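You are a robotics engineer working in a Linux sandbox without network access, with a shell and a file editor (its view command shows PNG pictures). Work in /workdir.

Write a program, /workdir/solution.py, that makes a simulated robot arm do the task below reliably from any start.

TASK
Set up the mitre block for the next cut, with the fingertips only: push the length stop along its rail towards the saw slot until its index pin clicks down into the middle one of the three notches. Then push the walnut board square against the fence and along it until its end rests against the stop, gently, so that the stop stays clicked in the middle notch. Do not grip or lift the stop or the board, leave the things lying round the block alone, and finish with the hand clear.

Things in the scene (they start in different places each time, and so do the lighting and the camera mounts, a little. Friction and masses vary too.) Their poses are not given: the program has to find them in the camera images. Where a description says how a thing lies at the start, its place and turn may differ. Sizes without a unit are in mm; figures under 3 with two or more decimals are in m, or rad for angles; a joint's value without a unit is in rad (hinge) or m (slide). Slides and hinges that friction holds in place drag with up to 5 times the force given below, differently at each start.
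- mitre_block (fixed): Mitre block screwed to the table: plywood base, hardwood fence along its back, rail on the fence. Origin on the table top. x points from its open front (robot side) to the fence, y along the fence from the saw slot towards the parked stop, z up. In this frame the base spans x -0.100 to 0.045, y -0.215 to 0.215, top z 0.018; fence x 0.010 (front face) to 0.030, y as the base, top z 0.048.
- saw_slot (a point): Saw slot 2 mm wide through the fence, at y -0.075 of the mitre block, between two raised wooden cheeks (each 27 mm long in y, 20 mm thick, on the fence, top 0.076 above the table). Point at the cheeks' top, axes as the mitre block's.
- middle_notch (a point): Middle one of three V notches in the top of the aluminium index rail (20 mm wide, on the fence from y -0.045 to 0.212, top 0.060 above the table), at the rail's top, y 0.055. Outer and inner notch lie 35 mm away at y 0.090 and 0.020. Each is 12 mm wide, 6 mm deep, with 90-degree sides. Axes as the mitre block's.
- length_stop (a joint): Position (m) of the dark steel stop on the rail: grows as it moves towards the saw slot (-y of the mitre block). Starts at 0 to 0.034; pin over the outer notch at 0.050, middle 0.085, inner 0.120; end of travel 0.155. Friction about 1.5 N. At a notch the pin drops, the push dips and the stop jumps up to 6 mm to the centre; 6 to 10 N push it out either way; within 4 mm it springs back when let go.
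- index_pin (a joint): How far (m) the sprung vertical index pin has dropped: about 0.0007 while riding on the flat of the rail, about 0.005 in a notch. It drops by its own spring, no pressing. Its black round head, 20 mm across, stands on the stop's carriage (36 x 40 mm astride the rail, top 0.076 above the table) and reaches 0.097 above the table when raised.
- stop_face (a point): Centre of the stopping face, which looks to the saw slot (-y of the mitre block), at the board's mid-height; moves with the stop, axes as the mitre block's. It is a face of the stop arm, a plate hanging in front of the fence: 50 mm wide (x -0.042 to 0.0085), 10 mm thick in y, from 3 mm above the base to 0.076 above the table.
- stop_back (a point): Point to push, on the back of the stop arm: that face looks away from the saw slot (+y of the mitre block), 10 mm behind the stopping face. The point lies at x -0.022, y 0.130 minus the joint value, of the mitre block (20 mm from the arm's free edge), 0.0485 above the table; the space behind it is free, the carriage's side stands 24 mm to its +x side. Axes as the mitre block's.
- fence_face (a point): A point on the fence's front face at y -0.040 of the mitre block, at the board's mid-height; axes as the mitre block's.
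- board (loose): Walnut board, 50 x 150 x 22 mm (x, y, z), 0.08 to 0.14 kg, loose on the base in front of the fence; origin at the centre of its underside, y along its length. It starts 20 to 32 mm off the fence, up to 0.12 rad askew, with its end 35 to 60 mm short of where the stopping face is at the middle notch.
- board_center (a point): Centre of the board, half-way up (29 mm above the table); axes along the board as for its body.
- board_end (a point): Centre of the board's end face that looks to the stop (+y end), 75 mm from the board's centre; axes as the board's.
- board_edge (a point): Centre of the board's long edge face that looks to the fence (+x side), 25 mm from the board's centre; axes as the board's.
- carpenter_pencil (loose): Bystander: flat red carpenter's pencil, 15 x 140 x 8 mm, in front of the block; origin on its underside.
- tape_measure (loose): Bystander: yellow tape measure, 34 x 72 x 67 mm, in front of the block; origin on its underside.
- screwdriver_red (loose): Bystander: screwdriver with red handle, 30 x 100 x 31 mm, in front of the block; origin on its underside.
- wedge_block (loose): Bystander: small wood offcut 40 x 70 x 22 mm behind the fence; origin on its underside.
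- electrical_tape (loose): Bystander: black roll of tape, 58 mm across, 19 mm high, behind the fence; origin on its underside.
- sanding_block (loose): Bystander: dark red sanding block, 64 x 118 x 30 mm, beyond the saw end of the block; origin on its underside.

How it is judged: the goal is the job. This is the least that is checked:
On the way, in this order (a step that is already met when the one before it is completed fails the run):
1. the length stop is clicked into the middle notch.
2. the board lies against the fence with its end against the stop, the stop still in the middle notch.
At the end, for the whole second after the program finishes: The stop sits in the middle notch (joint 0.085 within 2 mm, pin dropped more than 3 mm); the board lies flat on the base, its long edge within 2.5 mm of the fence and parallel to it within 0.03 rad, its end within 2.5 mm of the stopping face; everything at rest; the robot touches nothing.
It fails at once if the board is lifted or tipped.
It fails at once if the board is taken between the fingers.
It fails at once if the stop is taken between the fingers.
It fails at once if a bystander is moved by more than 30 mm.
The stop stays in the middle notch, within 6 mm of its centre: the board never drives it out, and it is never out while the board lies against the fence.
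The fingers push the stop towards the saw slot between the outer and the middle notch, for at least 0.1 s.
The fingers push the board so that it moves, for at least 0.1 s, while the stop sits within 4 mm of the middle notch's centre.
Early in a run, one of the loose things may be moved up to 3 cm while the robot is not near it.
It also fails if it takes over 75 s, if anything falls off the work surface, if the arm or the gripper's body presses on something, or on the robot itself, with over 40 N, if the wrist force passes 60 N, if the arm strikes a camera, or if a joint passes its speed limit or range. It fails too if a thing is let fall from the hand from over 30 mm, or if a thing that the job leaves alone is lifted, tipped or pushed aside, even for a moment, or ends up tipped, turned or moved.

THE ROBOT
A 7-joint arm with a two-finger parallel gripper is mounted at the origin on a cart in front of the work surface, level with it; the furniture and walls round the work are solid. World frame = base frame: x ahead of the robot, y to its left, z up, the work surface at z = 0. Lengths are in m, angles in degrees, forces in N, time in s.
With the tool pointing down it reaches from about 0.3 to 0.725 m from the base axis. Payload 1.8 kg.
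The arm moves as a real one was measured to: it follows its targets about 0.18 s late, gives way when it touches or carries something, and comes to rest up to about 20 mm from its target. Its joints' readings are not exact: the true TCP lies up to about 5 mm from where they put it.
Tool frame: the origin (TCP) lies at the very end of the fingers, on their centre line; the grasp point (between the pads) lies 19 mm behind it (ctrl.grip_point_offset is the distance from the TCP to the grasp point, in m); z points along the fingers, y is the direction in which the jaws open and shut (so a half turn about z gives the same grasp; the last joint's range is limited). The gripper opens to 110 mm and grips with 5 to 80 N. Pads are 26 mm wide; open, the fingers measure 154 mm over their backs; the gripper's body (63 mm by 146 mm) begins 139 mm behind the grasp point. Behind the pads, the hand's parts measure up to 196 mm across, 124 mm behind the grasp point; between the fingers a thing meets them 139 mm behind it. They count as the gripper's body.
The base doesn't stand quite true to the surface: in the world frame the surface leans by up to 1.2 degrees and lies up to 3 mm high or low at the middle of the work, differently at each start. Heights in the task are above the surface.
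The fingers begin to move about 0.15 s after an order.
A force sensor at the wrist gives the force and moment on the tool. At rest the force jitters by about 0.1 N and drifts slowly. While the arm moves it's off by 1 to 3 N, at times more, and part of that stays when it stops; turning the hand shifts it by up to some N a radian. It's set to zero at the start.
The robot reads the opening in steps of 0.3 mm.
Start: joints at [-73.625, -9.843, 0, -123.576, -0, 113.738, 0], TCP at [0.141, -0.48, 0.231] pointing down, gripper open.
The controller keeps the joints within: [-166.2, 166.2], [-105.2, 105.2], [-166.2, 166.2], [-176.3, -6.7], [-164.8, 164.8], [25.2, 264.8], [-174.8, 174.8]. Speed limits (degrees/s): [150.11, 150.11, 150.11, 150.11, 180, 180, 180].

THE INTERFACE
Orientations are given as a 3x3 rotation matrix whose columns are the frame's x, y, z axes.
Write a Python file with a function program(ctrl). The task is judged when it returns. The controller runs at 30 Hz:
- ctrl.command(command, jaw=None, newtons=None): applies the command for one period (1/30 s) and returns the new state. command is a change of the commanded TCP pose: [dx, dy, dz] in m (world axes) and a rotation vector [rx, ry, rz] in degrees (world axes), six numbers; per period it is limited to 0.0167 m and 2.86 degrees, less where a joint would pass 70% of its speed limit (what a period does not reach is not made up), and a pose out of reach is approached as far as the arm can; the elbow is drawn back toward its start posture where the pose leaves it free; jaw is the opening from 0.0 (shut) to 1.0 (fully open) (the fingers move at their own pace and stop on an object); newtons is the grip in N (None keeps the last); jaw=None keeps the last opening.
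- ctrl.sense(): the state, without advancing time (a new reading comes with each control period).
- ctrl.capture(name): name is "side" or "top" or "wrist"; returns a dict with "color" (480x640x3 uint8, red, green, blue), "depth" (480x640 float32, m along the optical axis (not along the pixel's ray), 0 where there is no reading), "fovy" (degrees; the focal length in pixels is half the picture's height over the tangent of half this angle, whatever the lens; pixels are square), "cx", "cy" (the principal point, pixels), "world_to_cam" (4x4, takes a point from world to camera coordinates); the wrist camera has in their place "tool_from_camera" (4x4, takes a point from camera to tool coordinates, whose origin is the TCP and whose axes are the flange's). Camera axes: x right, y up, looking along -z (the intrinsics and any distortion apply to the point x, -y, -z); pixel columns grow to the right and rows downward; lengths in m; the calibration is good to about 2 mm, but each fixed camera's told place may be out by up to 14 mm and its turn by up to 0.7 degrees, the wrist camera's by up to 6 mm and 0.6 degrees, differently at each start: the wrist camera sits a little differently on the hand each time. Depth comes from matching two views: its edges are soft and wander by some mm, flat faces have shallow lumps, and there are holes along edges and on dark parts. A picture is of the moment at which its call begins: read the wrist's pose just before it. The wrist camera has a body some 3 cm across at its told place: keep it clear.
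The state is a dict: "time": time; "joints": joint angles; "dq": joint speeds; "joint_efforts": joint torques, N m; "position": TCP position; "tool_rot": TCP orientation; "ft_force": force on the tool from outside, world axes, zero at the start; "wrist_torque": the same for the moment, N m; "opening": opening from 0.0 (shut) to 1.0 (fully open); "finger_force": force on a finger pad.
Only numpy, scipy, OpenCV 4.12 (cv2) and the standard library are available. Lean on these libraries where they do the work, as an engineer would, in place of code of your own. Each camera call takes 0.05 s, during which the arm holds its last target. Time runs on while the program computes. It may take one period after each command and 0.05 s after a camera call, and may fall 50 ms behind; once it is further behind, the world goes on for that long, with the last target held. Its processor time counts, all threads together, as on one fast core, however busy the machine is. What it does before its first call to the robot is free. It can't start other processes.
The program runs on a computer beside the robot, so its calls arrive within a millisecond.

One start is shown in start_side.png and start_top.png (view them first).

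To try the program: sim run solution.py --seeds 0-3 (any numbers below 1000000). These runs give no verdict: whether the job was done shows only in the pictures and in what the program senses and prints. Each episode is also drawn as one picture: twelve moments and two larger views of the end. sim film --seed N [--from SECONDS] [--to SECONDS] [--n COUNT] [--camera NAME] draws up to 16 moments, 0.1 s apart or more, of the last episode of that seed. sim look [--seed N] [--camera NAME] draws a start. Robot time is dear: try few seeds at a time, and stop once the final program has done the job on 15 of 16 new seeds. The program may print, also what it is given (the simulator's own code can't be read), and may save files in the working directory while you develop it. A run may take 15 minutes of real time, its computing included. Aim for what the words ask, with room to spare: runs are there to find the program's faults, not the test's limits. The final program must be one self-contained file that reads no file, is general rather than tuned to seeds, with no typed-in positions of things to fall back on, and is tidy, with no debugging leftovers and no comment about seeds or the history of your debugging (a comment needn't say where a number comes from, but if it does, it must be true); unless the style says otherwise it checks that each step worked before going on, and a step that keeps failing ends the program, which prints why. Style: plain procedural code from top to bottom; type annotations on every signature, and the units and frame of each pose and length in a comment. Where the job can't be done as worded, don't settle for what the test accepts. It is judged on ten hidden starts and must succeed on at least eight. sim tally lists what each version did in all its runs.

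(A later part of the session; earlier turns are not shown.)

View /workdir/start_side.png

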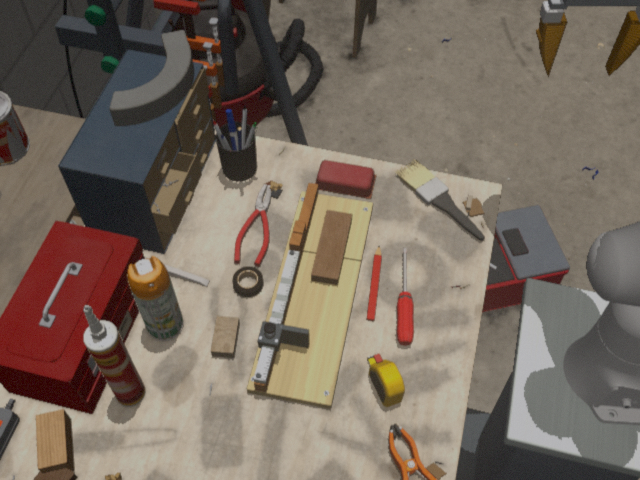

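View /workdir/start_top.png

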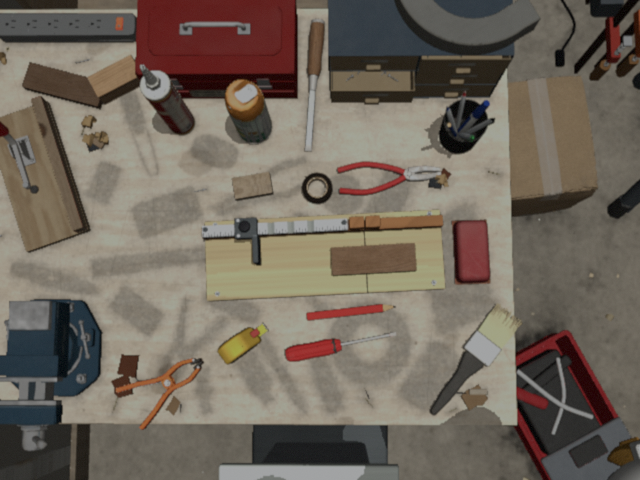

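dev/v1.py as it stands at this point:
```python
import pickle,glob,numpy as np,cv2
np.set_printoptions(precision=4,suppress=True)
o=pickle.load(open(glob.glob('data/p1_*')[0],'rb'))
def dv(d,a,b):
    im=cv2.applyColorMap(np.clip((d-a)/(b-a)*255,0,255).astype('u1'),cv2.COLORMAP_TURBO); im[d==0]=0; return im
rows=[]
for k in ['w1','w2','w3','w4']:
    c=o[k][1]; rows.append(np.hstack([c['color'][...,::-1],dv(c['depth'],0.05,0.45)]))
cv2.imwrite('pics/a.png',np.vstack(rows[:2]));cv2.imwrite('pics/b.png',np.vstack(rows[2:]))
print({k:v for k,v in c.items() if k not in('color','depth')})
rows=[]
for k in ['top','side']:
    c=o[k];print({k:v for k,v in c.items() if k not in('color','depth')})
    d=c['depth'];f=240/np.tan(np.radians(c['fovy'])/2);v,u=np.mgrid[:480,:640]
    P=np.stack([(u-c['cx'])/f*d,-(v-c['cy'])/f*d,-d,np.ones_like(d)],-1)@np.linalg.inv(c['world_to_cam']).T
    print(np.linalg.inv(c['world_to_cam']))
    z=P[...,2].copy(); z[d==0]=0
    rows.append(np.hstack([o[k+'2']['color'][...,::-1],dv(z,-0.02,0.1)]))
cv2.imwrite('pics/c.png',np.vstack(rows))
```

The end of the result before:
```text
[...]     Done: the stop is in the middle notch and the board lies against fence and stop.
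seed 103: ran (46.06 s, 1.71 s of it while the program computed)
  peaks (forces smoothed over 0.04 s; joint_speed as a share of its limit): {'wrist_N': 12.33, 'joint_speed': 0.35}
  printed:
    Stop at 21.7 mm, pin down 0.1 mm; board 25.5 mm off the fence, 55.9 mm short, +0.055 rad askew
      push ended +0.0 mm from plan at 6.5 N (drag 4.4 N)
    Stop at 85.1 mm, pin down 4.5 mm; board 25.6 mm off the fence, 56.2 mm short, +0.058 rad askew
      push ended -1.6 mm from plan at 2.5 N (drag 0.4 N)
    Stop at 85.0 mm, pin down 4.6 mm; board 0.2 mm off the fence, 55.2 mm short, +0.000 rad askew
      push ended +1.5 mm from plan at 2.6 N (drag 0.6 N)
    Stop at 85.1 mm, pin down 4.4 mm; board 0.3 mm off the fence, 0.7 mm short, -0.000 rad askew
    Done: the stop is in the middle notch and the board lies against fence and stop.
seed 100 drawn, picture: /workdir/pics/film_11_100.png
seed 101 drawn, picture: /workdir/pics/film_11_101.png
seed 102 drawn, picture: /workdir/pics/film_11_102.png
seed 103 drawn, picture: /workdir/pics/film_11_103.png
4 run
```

```bash
cd /workdir; sim run solution.py --seeds 104-109
```

View /workdir/pics/film_11_101.png

```text
seed 104: ran (44.3 s, 1.45 s of it while the program computed)
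  peaks (forces smoothed over 0.04 s; joint_speed as a share of its limit): {'wrist_N': 13.27, 'joint_speed': 0.35}
  printed:
    Stop at 33.3 mm, pin down 0.1 mm; board 22.0 mm off the fence, 48.1 mm short, -0.012 rad askew
      push ended -0.2 mm from plan at 7.7 N (drag 5.7 N)
    Stop at 85.2 mm, pin down 4.5 mm; board 21.7 mm off the fence, 48.6 mm short, -0.012 rad askew
      push ended -2.0 mm from plan at 2.9 N (drag 0.9 N)
    Stop at 85.2 mm, pin down 4.4 mm; board -0.1 mm off the fence, 47.2 mm short, +0.001 rad askew
      push ended +2.4 mm from plan at 2.8 N (drag 0.8 N)
    Stop at 85.1 mm, pin down 4.4 mm; board 0.9 mm off the fence, 0.4 mm short, +0.007 rad askew
    Done: the stop is in the middle notch and the board lies against fence and stop.
seed 105: ran (45.9 s, 1.75 s of it while the program computed)
  peaks (forces smoothed over 0.04 s; joint_speed as a share of its limit): {'wrist_N': 14.21, 'joint_speed': 0.35}
  printed:
    Stop at 13.4 mm, pin down 0.2 mm; board 31.7 mm off the fence, 38.8 mm short, +0.030 rad askew
      push ended +1.5 mm from plan at 8.2 N (drag 6.2 N)
    Stop at 85.3 mm, pin down 4.3 mm; board 31.0 mm off the fence, 38.9 mm short, +0.023 rad askew
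      push ended -2.7 mm from plan at 2.5 N (drag 0.5 N)
    Stop at 85.6 mm, pin down 4.4 mm; board 0.8 mm off the fence, 38.3 mm short, +0.008 rad askew
      push ended +0.0 mm from plan at 2.5 N (drag 0.5 N)
    Stop at 84.9 mm, pin down 4.5 mm; board 0.3 mm off the fence, 0.4 mm short, -0.002 rad askew
    Done: the stop is in the middle notch and the board lies against fence and stop.
seed 106: ran (44.4 s, 1.48 s of it while the program computed)
  peaks (forces smoothed over 0.04 s; joint_speed as a share of its limit): {'wrist_N': 12.09, 'joint_speed': 0.35}
  printed:
    Stop at 33.1 mm, pin down 0.0 mm; board 33.5 mm off the fence, 53.1 mm short, -0.039 rad askew
      push ended +0.5 mm from plan at 5.6 N (drag 3.6 N)
    Stop at 84.9 mm, pin down 4.4 mm; board 33.5 mm off the fence, 53.3 mm short, -0.042 rad askew
      push ended -2.0 mm from plan at 2.4 N (drag 0.4 N)
    Stop at 84.9 mm, pin down 4.7 mm; board 0.3 mm off the fence, 50.6 mm short, -0.005 rad askew
      push ended -0.2 mm from plan at 2.6 N (drag 0.6 N)
    Stop at 84.6 mm, pin down 4.4 mm; board 0.2 mm off the fence, 0.1 mm short, +0.005 rad askew
    Done: the stop is in the middle notch and the board lies against fence and stop.
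seed 107: ran (45.22 s, 1.4 s of it while the program computed)
  peaks (forces smoothed over 0.04 s; joint_speed as a share of its limit): {'wrist_N': 12.4, 'joint_speed': 0.35}
  printed:
    Stop at 16.3 mm, pin down -0.1 mm; board 37.1 mm off the fence, 51.7 mm short, -0.080 rad askew
      push ended +1.1 mm from plan at 6.3 N (drag 4.3 N)
    Stop at 85.1 mm, pin down 4.1 mm; board 36.8 mm off the fence, 51.8 mm short, -0.076 rad askew
      push ended -3.1 mm from plan at 2.6 N (drag 0.5 N)
    Stop at 85.1 mm, pin down 4.2 mm; board 0.2 mm off the fence, 47.9 mm short, +0.001 rad askew
      push ended -0.3 mm from plan at 2.6 N (drag 0.5 N)
    Stop at 85.4 mm, pin down 4.5 mm; board 0.1 mm off the fence, 0.4 mm short, +0.001 rad askew
    Done: the stop is in the middle notch and the board lies against fence and stop.
seed 108: ran (44.34 s, 1.26 s of it while the program computed)
  peaks (forces smoothed over 0.04 s; joint_speed as a share of its limit): {'wrist_N': 10.72, 'joint_speed': 0.39}
  printed:
    Stop at 2.0 mm, pin down -0.0 mm; board 33.5 mm off the fence, 46.4 mm short, +0.108 rad askew
      push ended -2.0 mm from plan at 4.4 N (drag 2.4 N)
    Stop at 84.9 mm, pin down 4.6 mm; board 33.1 mm off the fence, 46.7 mm short, +0.105 rad askew
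      push ended -1.4 mm from plan at 2.6 N (drag 0.5 N)
    Stop at 84.9 mm, pin down 4.4 mm; board 0.2 mm off the fence, 43.8 mm short, +0.003 rad askew
      push ended +2.0 mm from plan at 2.6 N (drag 0.6 N)
    Stop at 84.9 mm, pin down 4.2 mm; board 0.2 mm off the fence, 0.1 mm short, +0.000 rad askew
    Done: the stop is in the middle notch and the board lies against fence and stop.
seed 109: ran (44.88 s, 1.3 s of it while the program computed)
  peaks (forces smoothed over 0.04 s; joint_speed as a share of its limit): {'wrist_N': 12.05, 'joint_speed': 0.35}
  printed:
    Stop at 19.8 mm, pin down 0.2 mm; board 30.4 mm off the fence, 56.3 mm short, +0.011 rad askew
      push ended -0.4 mm from plan at 6.6 N (drag 4.4 N)
    Stop at 84.6 mm, pin down 4.4 mm; board 30.3 mm off the fence, 56.8 mm short, +0.009 rad askew
      push ended -1.6 mm from plan at 2.5 N (drag 0.5 N)
    Stop at 84.9 mm, pin down 4.6 mm; board -0.1 mm off the fence, 56.1 mm short, -0.001 rad askew
      push ended +2.9 mm from plan at 2.3 N (drag 0.3 N)
    Stop at 84.8 mm, pin down 4.6 mm; board 0.5 mm off the fence, 0.9 mm short, +0.007 rad askew
    Done: the stop is in the middle notch and the board lies against fence and stop.
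seed 104 drawn, picture: /workdir/pics/film_17_104.png
seed 105 drawn, picture: /workdir/pics/film_17_105.png
seed 106 drawn, picture: /workdir/pics/film_17_106.png
seed 107 drawn, picture: /workdir/pics/film_17_107.png
seed 108 drawn, picture: /workdir/pics/film_17_108.png
seed 109 drawn, picture: /workdir/pics/film_17_109.png
6 run
```

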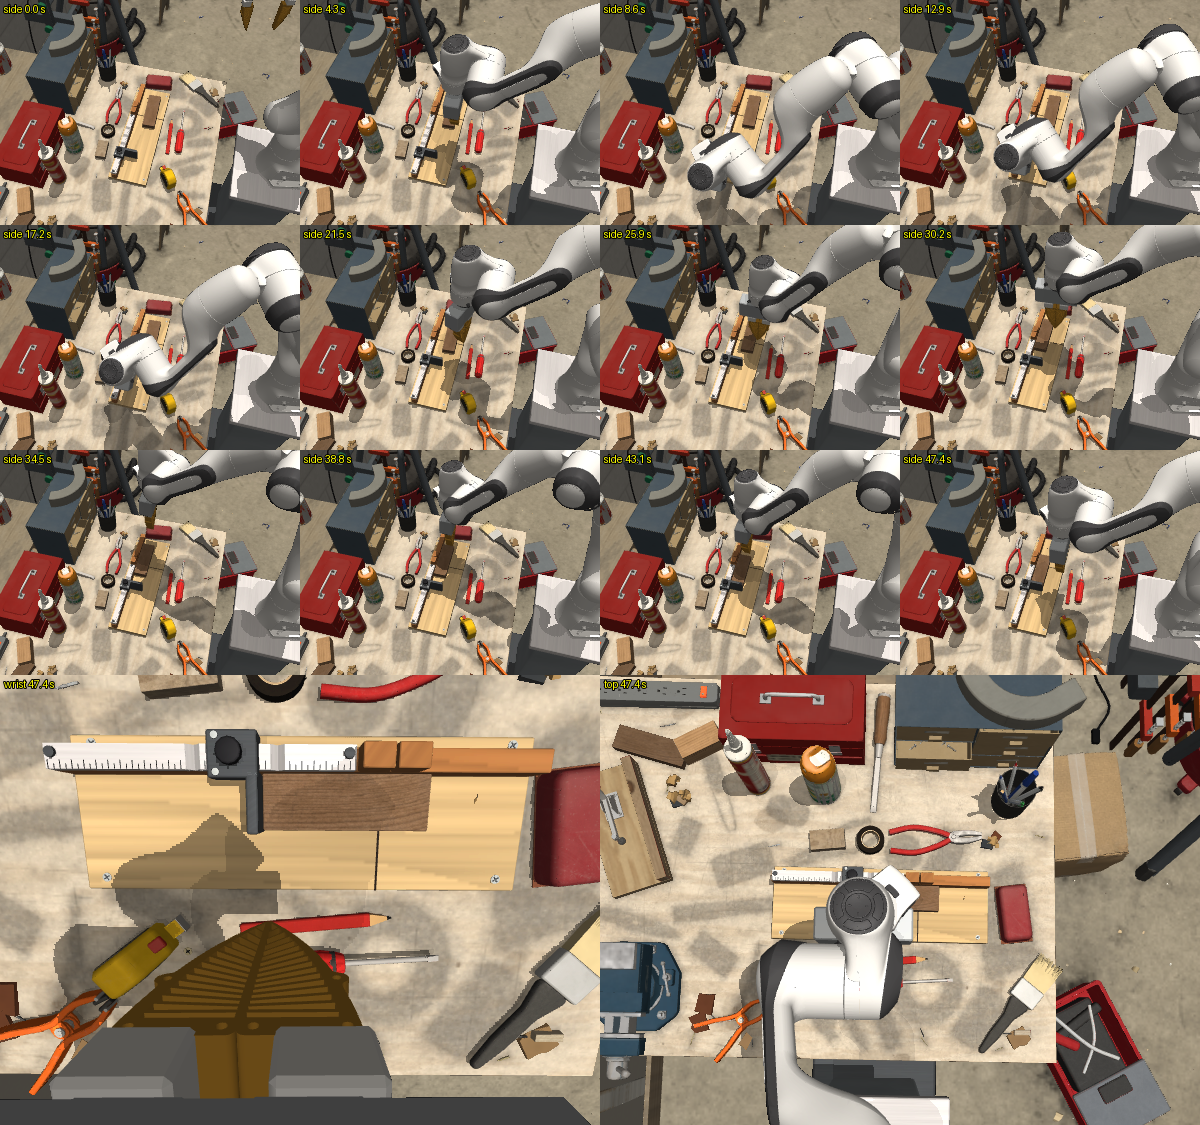

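```bash
cd /workdir; sim run solution.py --seeds 110-115; python3 - <<'E'
import cv2,glob,numpy as np
ims=[]
for s in range(100,116):
    im=cv2.imread(glob.glob('pics/film_*_%d.png'%s)[0])[690:990,:600].copy();cv2.putText(im,str(s),(5,290),0,.8,(0,255,0),2);ims.append(im)
ims+= [np.zeros_like(ims[0])]*2
cv2.imwrite('pics/a.png',np.vstack([np.hstack(ims[i:i+3]) for i in range(0,18,3)]))
ims=[]
for s in range(100,116):
    im=cv2.imread(glob.glob('pics/film_*_%d.png'%s)[0]);ims.append(cv2.resize(np.hstack([im[55:215,80:230],im[505:665,980:1130]]),None,fx=1.5,fy=1.5))
cv2.imwrite('pics/b.png',np.vstack([np.hstack(ims[i:i+4]) for i in range(0,16,4)]))
E
```

View /workdir/pics/a.png

View /workdir/pics/b.png

```text
seed 110: ran (45.44 s, 1.23 s of it while the program computed)
  peaks (forces smoothed over 0.04 s; joint_speed as a share of its limit): {'wrist_N': 14.45, 'joint_speed': 0.35}
  printed:
    Stop at 7.7 mm, pin down 0.1 mm; board 29.3 mm off the fence, 61.5 mm short, -0.100 rad askew
      push ended +0.5 mm from plan at 8.8 N (drag 6.7 N)
    Stop at 85.5 mm, pin down 4.0 mm; board 29.1 mm off the fence, 61.5 mm short, -0.099 rad askew
      push ended -2.7 mm from plan at 2.9 N (drag 0.8 N)
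    Stop at 85.1 mm, pin down 4.2 mm; board 0.4 mm off the fence, 56.4 mm short, +0.002 rad askew
      push ended +0.7 mm from plan at 2.5 N (drag 0.4 N)
    Stop at 85.0 mm, pin down 4.3 mm; board 0.8 mm off the fence, 0.3 mm short, -0.007 rad askew
    Done: the stop is in the middle notch and the board lies against fence and stop.
seed 111: ran (43.94 s, 1.19 s of it while the program computed)
  peaks (forces smoothed over 0.04 s; joint_speed as a share of its limit): {'wrist_N': 11.0, 'joint_speed': 0.36}
  printed:
    Stop at 28.4 mm, pin down -0.0 mm; board 35.7 mm off the fence, 48.0 mm short, -0.061 rad askew
      push ended +0.5 mm from plan at 5.2 N (drag 3.1 N)
    Stop at 84.9 mm, pin down 4.5 mm; board 36.0 mm off the fence, 47.8 mm short, -0.065 rad askew
      push ended -3.4 mm from plan at 2.9 N (drag 0.9 N)
    Stop at 85.1 mm, pin down 4.6 mm; board 0.2 mm off the fence, 44.5 mm short, -0.002 rad askew
      push ended +0.3 mm from plan at 2.6 N (drag 0.5 N)
    Stop at 85.4 mm, pin down 4.5 mm; board 0.1 mm off the fence, 0.4 mm short, -0.001 rad askew
    Done: the stop is in the middle notch and the board lies against fence and stop.
seed 112: ran (44.89 s, 1.51 s of it while the program computed)
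  peaks (forces smoothed over 0.04 s; joint_speed as a share of its limit): {'wrist_N': 13.75, 'joint_speed': 0.38}
  printed:
    Stop at 10.7 mm, pin down 0.1 mm; board 26.2 mm off the fence, 55.9 mm short, +0.012 rad askew
      push ended -0.9 mm from plan at 7.5 N (drag 5.5 N)
    Stop at 84.6 mm, pin down 4.7 mm; board 25.5 mm off the fence, 55.8 mm short, +0.007 rad askew
      push ended -2.5 mm from plan at 2.8 N (drag 0.7 N)
    Stop at 84.8 mm, pin down 4.5 mm; board 0.4 mm off the fence, 54.8 mm short, +0.005 rad askew
      push ended +1.5 mm from plan at 2.6 N (drag 0.5 N)
    Stop at 85.2 mm, pin down 4.3 mm; board 0.2 mm off the fence, 0.5 mm short, -0.001 rad askew
    Done: the stop is in the middle notch and the board lies against fence and stop.
seed 113: ran (46.07 s, 1.32 s of it while the program computed)
  peaks (forces smoothed over 0.04 s; joint_speed as a share of its limit): {'wrist_N': 13.84, 'joint_speed': 0.35}
  printed:
    Stop at 13.5 mm, pin down 0.0 mm; board 27.8 mm off the fence, 48.4 mm short, -0.068 rad askew
      push ended -0.9 mm from plan at 8.4 N (drag 6.4 N)
    Stop at 84.7 mm, pin down 4.4 mm; board 28.0 mm off the fence, 48.1 mm short, -0.071 rad askew
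      push ended -1.1 mm from plan at 2.3 N (drag 0.2 N)
    Stop at 84.5 mm, pin down 4.4 mm; board 0.3 mm off the fence, 44.8 mm short, +0.002 rad askew
      push ended +3.7 mm from plan at 2.3 N (drag 0.3 N)
    Stop at 84.9 mm, pin down 4.5 mm; board 0.3 mm off the fence, 0.4 mm short, -0.001 rad askew
    Done: the stop is in the middle notch and the board lies against fence and stop.
seed 114: ran (44.85 s, 1.3 s of it while the program computed)
  peaks (forces smoothed over 0.04 s; joint_speed as a share of its limit): {'wrist_N': 10.52, 'joint_speed': 0.36}
  printed:
    Stop at 4.4 mm, pin down 0.0 mm; board 28.6 mm off the fence, 45.1 mm short, +0.098 rad askew
      push ended -1.2 mm from plan at 4.2 N (drag 2.1 N)
    Stop at 85.2 mm, pin down 4.7 mm; board 28.2 mm off the fence, 45.3 mm short, +0.096 rad askew
      push ended -3.2 mm from plan at 2.6 N (drag 0.5 N)
    Stop at 85.2 mm, pin down 4.5 mm; board 0.3 mm off the fence, 43.4 mm short, -0.001 rad askew
      push ended +0.9 mm from plan at 2.7 N (drag 0.7 N)
    Stop at 85.2 mm, pin down 4.5 mm; board 0.2 mm off the fence, 0.1 mm short, -0.002 rad askew
    Done: the stop is in the middle notch and the board lies against fence and stop.
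seed 115: ran (45.71 s, 1.52 s of it while the program computed)
  peaks (forces smoothed over 0.04 s; joint_speed as a share of its limit): {'wrist_N': 12.85, 'joint_speed': 0.36}
  printed:
    Stop at -0.1 mm, pin down -0.0 mm; board 35.6 mm off the fence, 46.3 mm short, -0.063 rad askew
      push ended +0.2 mm from plan at 7.0 N (drag 4.9 N)
    Stop at 84.7 mm, pin down 4.4 mm; board 35.2 mm off the fence, 46.3 mm short, -0.061 rad askew
      push ended -2.5 mm from plan at 2.6 N (drag 0.5 N)
    Stop at 84.6 mm, pin down 4.4 mm; board -0.3 mm off the fence, 42.7 mm short, +0.001 rad askew
      push ended +0.8 mm from plan at 2.8 N (drag 0.7 N)
    Stop at 84.8 mm, pin down 4.4 mm; board 0.5 mm off the fence, -0.2 mm short, -0.002 rad askew
    Done: the stop is in the middle notch and the board lies against fence and stop.
seed 110 drawn, picture: /workdir/pics/film_23_110.png
seed 111 drawn, picture: /workdir/pics/film_23_111.png
seed 112 drawn, picture: /workdir/pics/film_23_112.png
seed 113 drawn, picture: /workdir/pics/film_23_113.png
seed 114 drawn, picture: /workdir/pics/film_23_114.png
seed 115 drawn, picture: /workdir/pics/film_23_115.png
6 run
```

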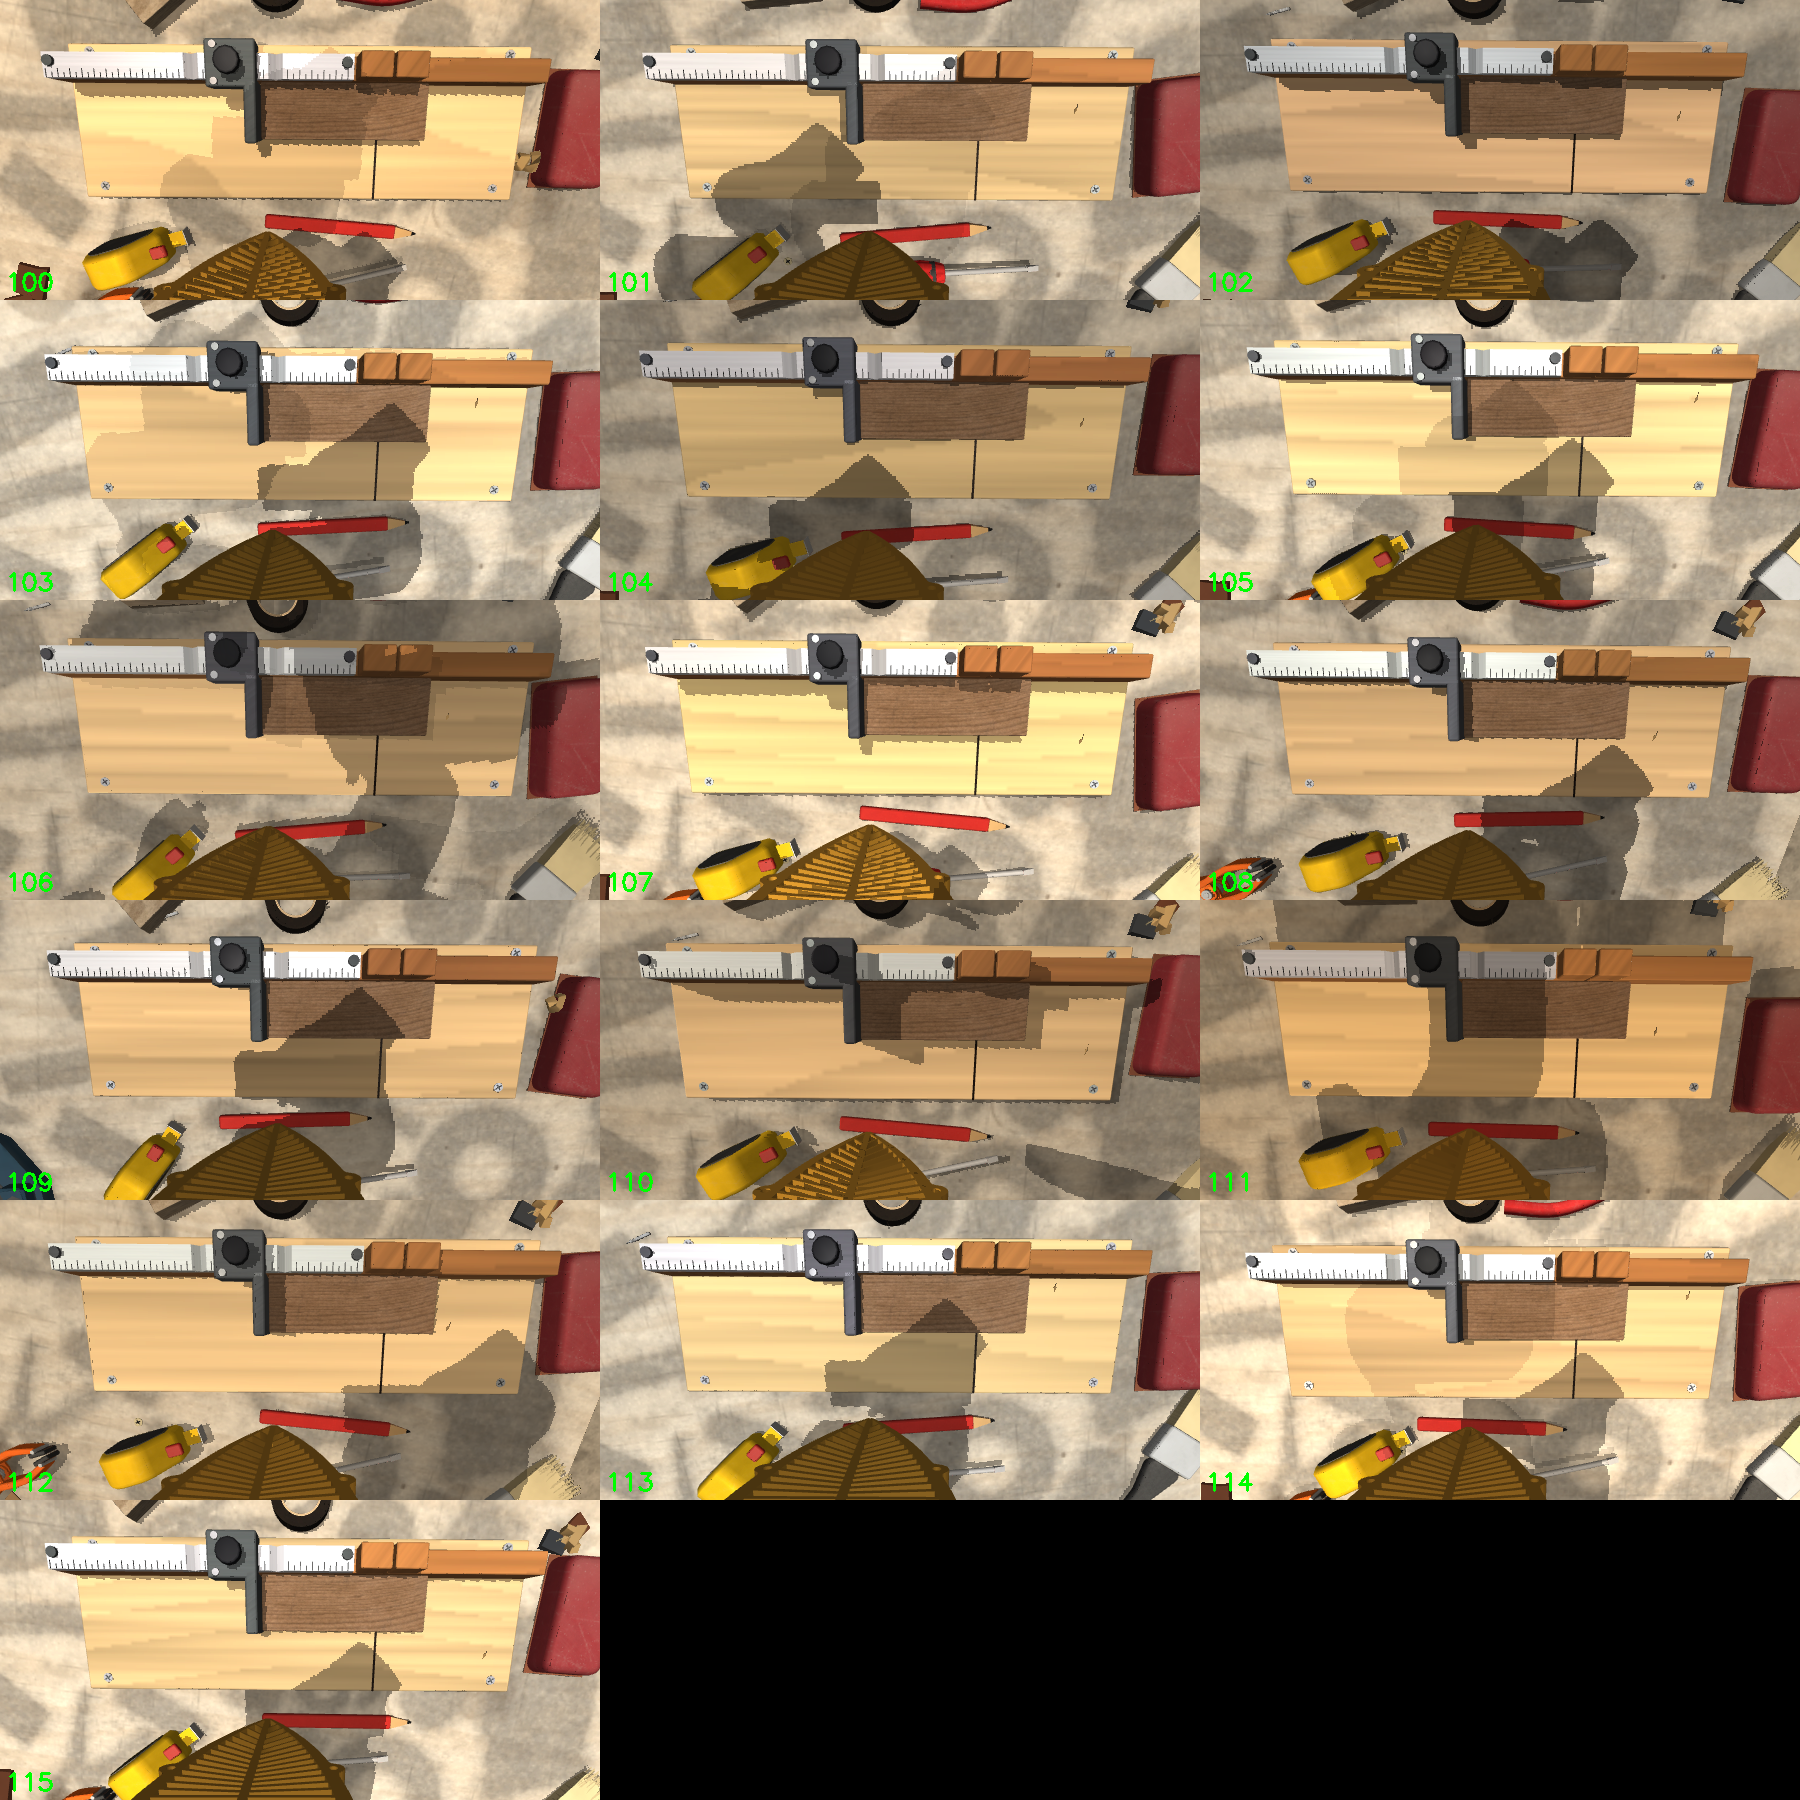

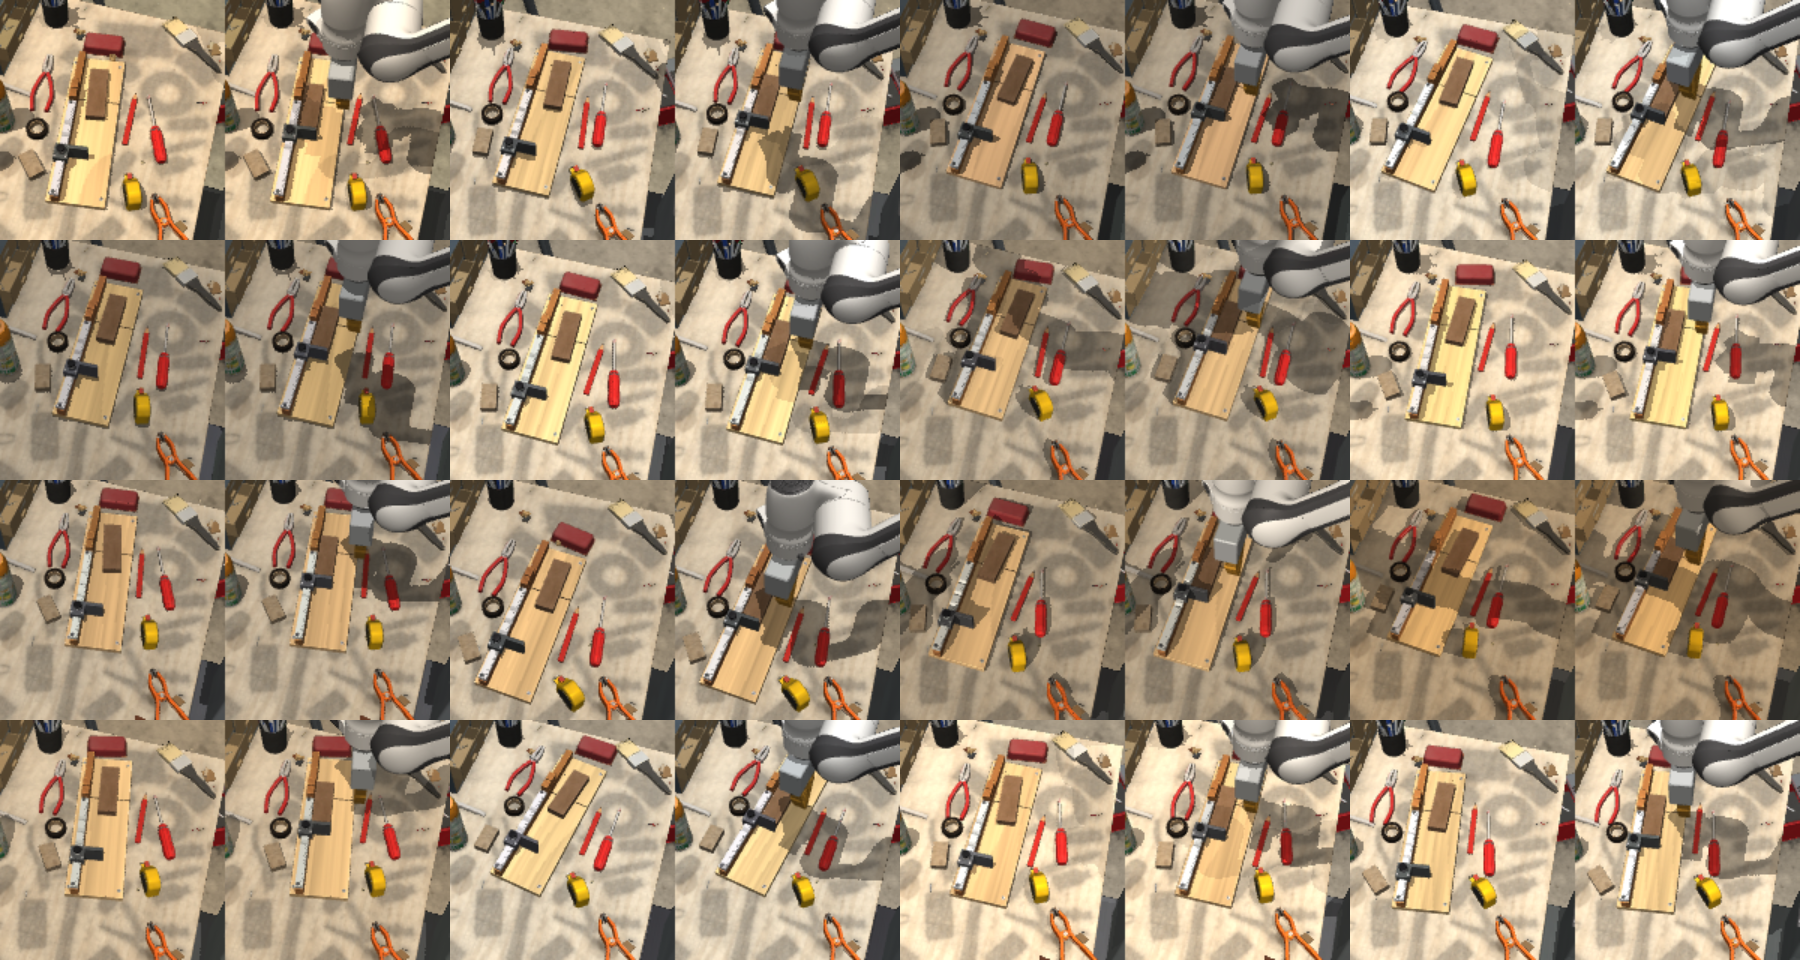

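```bash
cd /workdir; sim tally; sed -n '1,70p;250,480p' solution.py
```

```text
version 1, dev/probe1.py: 1 runs, on seeds 0; peak wrist force 2 N, highest fall 0 mm, largest shift of a thing to be left alone 0 mm
version 2, dev/run.py: 1 runs, on seeds 1; peak wrist force 4 N, highest fall 0 mm, largest shift of a thing to be left alone 0 mm
version 3, dev/run.py: 1 runs, on seeds 1; peak wrist force 13 N, highest fall 0 mm, largest shift of a thing to be left alone 0 mm
version 4, dev/run.py: 2 runs, on seeds 2-3; peak wrist force 13 N, highest fall 0 mm, largest shift of a thing to be left alone 0 mm
version 5, dev/rec_0.120.py: 1 runs, on seeds 4; peak wrist force 13 N, highest fall 0 mm, largest shift of a thing to be left alone 0 mm
version 6, dev/rec_0.066.py: 1 runs, on seeds 5; peak wrist force 12 N, highest fall 0 mm, largest shift of a thing to be left alone 0 mm
version 7, solution.py as it stands: 16 runs, on seeds 100-115; peak wrist force 15 N, highest fall 0 mm, largest shift of a thing to be left alone 0 mm
"""Set up the mitre block: click the stop into the middle notch, then lay the board against fence and stop.

The top camera finds the block roughly. Before and after every push the wrist camera measures block, stop and
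board from above. Each push is made with the back of one fingertip, the gripper shut, and ends when the wrist
feels the thing seat.

Lengths are in m, angles in rad, forces in N and times in s. A pose is a 4x4 matrix; a_from_b takes points from
frame b to frame a. The block frame has its origin on the table top, x towards the fence, y along the fence
towards the parked stop and z up.
"""
from typing import Any, NamedTuple

import cv2
import numpy as np
from scipy.optimize import least_squares
from scipy.spatial.transform import Rotation

Rectangle = tuple[float, float, float, float]  # x min, x max, y min, y max; m

# The things' shapes: m, block frame. A top is a height above the table.
BASE, BASE_TOP = (-0.100, 0.045, -0.215, 0.215), 0.018
FENCE, FENCE_TOP = (0.010, 0.030, -0.215, 0.215), 0.048
RAIL, RAIL_TOP = (0.010, 0.030, -0.045, 0.212), 0.060
CHEEKS = (0.010, 0.030, -0.103, -0.047)
STOP_ARM, STOP_TOP = (-0.042, 0.0085, 0.120, 0.130), 0.076  # at joint value 0
PIN_X, PIN_Y, PIN_TOP = 0.020, 0.140, 0.097  # at joint value 0, pin raised
MIDDLE_NOTCH = 0.085  # m, the stop's joint value
BOARD, BOARD_TOP = (-0.025, 0.025, -0.075, 0.075), 0.040  # this rectangle is in the board's own frame

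# The shut fingers, a wedge: m, tool frame.
FINGER_SIDE_X = 0.0120  # the ribbed flat side that faces the wrist camera
FINGER_ROOT_Z = -0.1215  # the level ledge at the fingers' root

# Where the TCP goes: m, block frame. A lead is how far ahead of the TCP the finger touches.
SURVEY_X, SURVEY_Y = -0.098, 0.020  # the wrist camera sees the whole block from here
SURVEY_HEIGHTS = (0.155, 0.190, 0.225)  # a look that fails is repeated from higher up
HOVER_Z = 0.115  # above everything on the block
STOP_PUSH_X, STOP_PUSH_Z, STOP_LEAD = -0.025, 0.050, 0.004
STOP_LEAN = np.radians(32)  # stands the finger's back upright, so that it cannot ride up over the stop
BOARD_PUSH_Z, BOARD_LEAD = 0.030, 0.008  # hand upright: the finger's sloping back holds the board down
END_PUSH_X = (-0.025, -0.017)  # from, to: drifting towards the fence keeps the board's tail in
END_PUSH_YAW = -0.05  # rad; the finger's front corner leads, which keeps the board's nose in
STANDOFF = 0.015  # gap between finger and thing as the hand comes down

# Motion.
PERIOD = 1 / 30  # s
LAG_PERIODS = 5  # how late the arm follows its target
GAIN = 1.3  # 1/s, on the pose error
FINE_GAIN, FINE_ERROR = 2.7, 0.0015  # 1/s more on position errors up to this size (m), against joint friction
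PUSH_SPEED, CREEP_SPEED, RETREAT_SPEED = 0.022, 0.009, 0.040  # m/s
SEAT_WINDOW = 0.010  # m, either side of where a push is expected to end
SEAT_FORCE = 2.0  # N above the sliding drag: the thing has arrived
STOP_DRAG, BOARD_DRAG = 1.5, 0.5  # N, what to expect until a push has measured it
STOP_JAM_FORCE, BOARD_JAM_FORCE = 25.0, 4.5  # N: a push ends here wherever it is
BUMP_FORCE = 12.0  # N upwards: the hand has come down on something

# When a step counts as done, and when to give up.
NOTCH_TOLERANCE, PIN_DROPPED, GAP_TOLERANCE = 0.002, 0.003, 0.0015  # m
STOP_PUSHES, BOARD_PUSHES = 3, 5
LAST_PUSH_START = 62.0  # s; a later push might not finish in time


class StepFailed(Exception):
    """A step cannot be completed; the message says why."""


class Scene(NamedTuple):
    """What one look from above shows."""
    world_from_block: np.ndarray  # m
    stop: float  # m, joint value
        raise StepFailed("the pin's height cannot be measured")
    return joint, PIN_TOP - STOP_TOP - (np.median(crown) - np.median(carriage))


def find_board(points: np.ndarray, eye: np.ndarray) -> np.ndarray:
    """The board's x, y (m) and yaw (rad) from the pixels' points and the camera's place (m); all in the block frame."""
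    level = (abs(points[..., 2] - BOARD_TOP) < 0.003) & (points[..., 0] < FENCE[0])
    level &= rectangle_distance(points, BASE) < 0.01
    level = cv2.morphologyEx(level.astype(np.uint8), cv2.MORPH_OPEN, np.ones((5, 5), np.uint8))
    count, labels, stats, _ = cv2.connectedComponentsWithStats(level)
    if count < 2:
        raise StepFailed("the board was not found lying on the base")
    face = points[labels == 1 + np.argmax(stats[1:, cv2.CC_STAT_AREA])]
    (x, y), _, degrees = cv2.minAreaRect(face[:, :2].astype(np.float32))
    shapes = [(BOARD, outline(points, eye, BASE_TOP, BOARD_TOP))]
    return fit_outlines("board", shapes, [x, y, np.radians((degrees + 45) % 90 - 45), 1.0], [0, 1, 2], 200)[:3]


# ---------------------------------------------------------------- motion

def servo(ctrl: Any, step: np.ndarray, error: np.ndarray) -> dict:
    """One period with the fingers shut: take the step and a share of the error (both m and rad, world axes)."""
    change = step + PERIOD * GAIN * error
    change[:3] += PERIOD * FINE_GAIN * np.clip(error[:3], -FINE_ERROR, FINE_ERROR)
    return ctrl.command([*change[:3], *np.degrees(change[3:])], jaw=0.0, newtons=10.0)


def rest(ctrl: Any, duration: float) -> np.ndarray:
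    """Hold the target for the duration (s); returns the mean wrist force (N, world axes)."""
    return np.mean([ctrl.command([0.0] * 6)["ft_force"] for _ in range(round(duration / PERIOD))], axis=0)


def move(ctrl: Any, goal: np.ndarray, speed: float, tolerance: float) -> bool:
    """Go straight to goal (world_from_tool, m) at a mean speed (m/s) and settle within the tolerance (m).

    Returns False if the hand comes down on something or stays well away from the goal.
    """
    state = ctrl.sense()
    upward_force = state["ft_force"][2]
    whole = pose_difference(goal, tool_pose(state))
    duration = max(np.linalg.norm(whole[:3]) / speed, np.linalg.norm(whole[3:5]) / 0.35, abs(whole[5]) / 0.8, 0.7)
    periods = round(duration / PERIOD)
    for period in range(periods + LAG_PERIODS + 45):
        shares = np.clip((period + np.array([-LAG_PERIODS, 0, 1])) / periods, 0, 1)
        due, before, after = (1 - np.cos(np.pi * shares)) / 2
        error = pose_difference(goal, tool_pose(state)) - (1 - due) * whole
        if due == 1 and np.linalg.norm(error[:3]) < tolerance:
            return True
        if state["ft_force"][2] - upward_force > BUMP_FORCE:
            return False
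        state = servo(ctrl, (after - before) * whole, error)
    return bool(np.linalg.norm(error[:3]) < tolerance + 0.004)


def slide(ctrl: Any, line: np.ndarray, direction: np.ndarray, speed: float) -> tuple[float, np.ndarray]:
    """One period at a speed (m/s) along the line through a pose (world_from_tool, m) in a direction (world axes).

    Returns how far along the line the TCP then is (m) and the wrist force (N, world axes).
    """
    error = pose_difference(line, tool_pose(ctrl.sense()))
    error[:3] -= (error[:3] @ direction) * direction
    state = servo(ctrl, np.r_[direction * speed * PERIOD, np.zeros(3)], error)
    return (state["position"] - line[:3, 3]) @ direction, state["ft_force"]


def push_until_seated(ctrl: Any, line: np.ndarray, travel: np.ndarray, drag: float, jam_force: float) -> float:
    """Push from a pose (world_from_tool, m) through about travel (m, world axes) until the force rises; back off.

    Takes the sliding drag (N) to expect and returns the one that was felt.
    """
    length = np.linalg.norm(travel)
    direction = travel / length
    zero = rest(ctrl, 0.3)
    gone = (ctrl.sense()["position"] - line[:3, 3]) @ direction  # m along the line
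    force, pace, drags = 0.0, 0.0, [drag] * 3
    for _ in range(round((length / PUSH_SPEED + 5.0) / PERIOD)):
        speed = np.clip(2.0 * (length - gone), CREEP_SPEED, PUSH_SPEED)
        speed -= 0.7 * max(pace - 1.3 * PUSH_SPEED, 0.0)  # rein in the arm as it springs out of a notch
        now, wrist_force = slide(ctrl, line, direction, speed)
        pace, gone = (now - gone) / PERIOD, now
        force += 0.4 * ((zero - wrist_force) @ direction - force)
        if pace > CREEP_SPEED / 2 and gone > STANDOFF + 0.003:
            drags.append(force)
        seated = gone > length - SEAT_WINDOW and force > np.median(drags) + SEAT_FORCE
        if seated or force > jam_force or gone > length + SEAT_WINDOW:
            break
    print(f"  push ended {1000 * (gone - length):+.1f} mm from plan at {force:.1f} N (drag {np.median(drags):.1f} N)")
    for _ in range(round(3.0 / PERIOD)):
        if slide(ctrl, line, direction, -RETREAT_SPEED)[0] < gone - 0.004:
            break
    rest(ctrl, 0.2)
    return float(np.median(drags))


def push(ctrl: Any, scene: Scene, start: np.ndarray, travel: tuple[float, float], drag: float,
         jam_force: float) -> float:
    """Come down to start (block_from_tool, m), push through about travel (m, block x and y) and rise again.

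    Takes the sliding drag (N) to expect and returns the one that was felt.
    """
    if ctrl.sense()["time"] > LAST_PUSH_START:
        raise StepFailed("there is no time left for another push")
    above = start.copy()  # block_from_tool, m
    above[2, 3] = HOVER_Z
    line = scene.world_from_block @ start  # world_from_tool, m
    if move(ctrl, scene.world_from_block @ above, 0.14, 0.006) and move(ctrl, line, 0.06, 0.0025):
        drag = push_until_seated(ctrl, line, scene.world_from_block[:3, :2] @ travel, drag, jam_force)
    else:
        print("  the hand did not get to the start of the push")
    above[:2, 3] = transform(np.linalg.inv(scene.world_from_block), ctrl.sense()["position"])[:2]
    if not move(ctrl, scene.world_from_block @ above, 0.09, 0.015):
        raise StepFailed("the hand cannot rise from the block")
    return drag


# ---------------------------------------------------------------- the job

def board_gaps(scene: Scene) -> tuple[float, float]:
    """The widest gap (m) between the board's edge and the fence, and between its end and the seated stop."""
    corners = np.array([[BOARD[1], BOARD[2], 0.0], [BOARD[1], BOARD[3], 0.0], [BOARD[0], BOARD[3], 0.0]])
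    corners = transform(planar_pose(*scene.board), corners)  # m, block frame
    return FENCE[0] - corners[:2, 0].min(), STOP_ARM[2] - MIDDLE_NOTCH - corners[1:, 1].min()


def stop_is_seated(scene: Scene) -> bool:
    """Whether the pin is down in the middle notch."""
    return abs(scene.stop - MIDDLE_NOTCH) < NOTCH_TOLERANCE and scene.pin_drop > PIN_DROPPED


def look(ctrl: Any) -> Scene:
    """Measure the scene in one picture from the wrist camera; the block's known size corrects the depth's scale."""
    world_from_tool, shot = tool_pose(ctrl.sense()), ctrl.capture("wrist")
    points, told = camera_points(shot), np.array(shot["tool_from_camera"])  # points: m, camera frame
    world_from_camera = world_from_tool @ told  # m
    world_from_block, scale = find_block(transform(world_from_camera, points), world_from_camera[:3, 3])
    block_from_camera = np.linalg.inv(world_from_block) @ world_from_camera  # m
    block_from_camera[:3, 3] /= scale
    points /= scale
    world_from_block = world_from_tool @ calibrate_wrist_camera(points, told) @ np.linalg.inv(block_from_camera)
    points, eye = transform(block_from_camera, points), block_from_camera[:3, 3]  # m, block frame
    return Scene(world_from_block, *find_stop(points, eye), find_board(points, eye))


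def survey(ctrl: Any, world_from_block: np.ndarray, speed: float = 0.14) -> Scene:
    """Go above the block, last seen at world_from_block (m), at a mean speed (m/s) and measure the scene."""
    for height in SURVEY_HEIGHTS:
        if not move(ctrl, world_from_block @ hand_pose((SURVEY_X, SURVEY_Y, height)), speed, 0.010):
            print("  the hand did not get above the block")
            continue
        rest(ctrl, 0.3)
        try:
            scene = look(ctrl)
        except StepFailed as reason:
            print(f"  {reason}")
            continue
        to_fence, to_stop = board_gaps(scene)
        print(f"Stop at {1000 * scene.stop:.1f} mm, pin down {1000 * scene.pin_drop:.1f} mm; board "
              f"{1000 * to_fence:.1f} mm off the fence, {1000 * to_stop:.1f} mm short, {scene.board[2]:+.3f} rad askew")
        return scene
    raise StepFailed("block, stop and board cannot be measured from above")


def push_stop(ctrl: Any, scene: Scene, drag: float) -> float:
    """Push the stop to the middle notch, by its face if it has gone past; takes and returns its drag (N)."""
    way = -1.0 if scene.stop < MIDDLE_NOTCH else 1.0  # along block y
    face_y = (STOP_ARM[3] if way < 0 else STOP_ARM[2]) - scene.stop  # m, block frame
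    start = hand_pose((STOP_PUSH_X, face_y - way * (STOP_LEAD + STANDOFF), STOP_PUSH_Z), lean=way * STOP_LEAN)
    return push(ctrl, scene, start, (0.0, way * STANDOFF + scene.stop - MIDDLE_NOTCH), drag, STOP_JAM_FORCE)


def push_board_to_fence(ctrl: Any, scene: Scene) -> None:
    """Push the middle of the board's front edge until the fence has squared it."""
    x, y, _ = scene.board
    start_x = x + BOARD[0] - BOARD_LEAD - STANDOFF  # m, block frame
    end_x = FENCE[0] - (BOARD[1] - BOARD[0]) - BOARD_LEAD  # m, block frame
    start = hand_pose((start_x, y, BOARD_PUSH_Z), yaw=-np.pi / 2)
    push(ctrl, scene, start, (end_x - start_x, 0.0), BOARD_DRAG, BOARD_JAM_FORCE)


def push_board_to_stop(ctrl: Any, scene: Scene) -> None:
    """Push the board's far end along the fence until its near end meets the stop."""
    start_y = max(scene.board[1] + BOARD[2] - BOARD_LEAD - STANDOFF, BASE[2])  # m, block frame; stays over the base
    end_y = STOP_ARM[2] - MIDDLE_NOTCH - (BOARD[3] - BOARD[2]) - BOARD_LEAD  # m, block frame
    start = hand_pose((END_PUSH_X[0], start_y, BOARD_PUSH_Z), yaw=END_PUSH_YAW)
    push(ctrl, scene, start, (END_PUSH_X[1] - END_PUSH_X[0], end_y - start_y), BOARD_DRAG, BOARD_JAM_FORCE)


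def set_stop(ctrl: Any, scene: Scene) -> Scene:
    """Click the stop into the middle notch; returns the scene afterwards."""
    drag = STOP_DRAG  # N
    for _ in range(STOP_PUSHES):
        drag = push_stop(ctrl, scene, drag)
        scene = survey(ctrl, scene.world_from_block)
        if stop_is_seated(scene):
            return scene
    raise StepFailed("the stop does not click into the middle notch")


def set_board(ctrl: Any, scene: Scene) -> None:
    """Lay the board against the fence and then against the stop, leaving the hand above the block."""
    for _ in range(BOARD_PUSHES):
        if board_gaps(scene)[0] > GAP_TOLERANCE:
            push_board_to_fence(ctrl, scene)
        else:
            push_board_to_stop(ctrl, scene)
        scene = survey(ctrl, scene.world_from_block)
        if not stop_is_seated(scene):
            raise StepFailed("the stop has left the middle notch")
        if max(board_gaps(scene)) <= GAP_TOLERANCE:
            return
    raise StepFailed("the board does not come to lie against fence and stop")


def program(ctrl: Any) -> None:
    """Do the job, or print why it could not be done."""
    try:
        shot = ctrl.capture("top")
        world_from_block = search_block(transform(np.linalg.inv(shot["world_to_cam"]), camera_points(shot)))  # m
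        scene = survey(ctrl, world_from_block, speed=0.22)
        scene = set_stop(ctrl, scene)
        set_board(ctrl, scene)
        print("Done: the stop is in the middle notch and the board lies against fence and stop.")
    except StepFailed as reason:
        print(f"Stopped: {reason}.")
```

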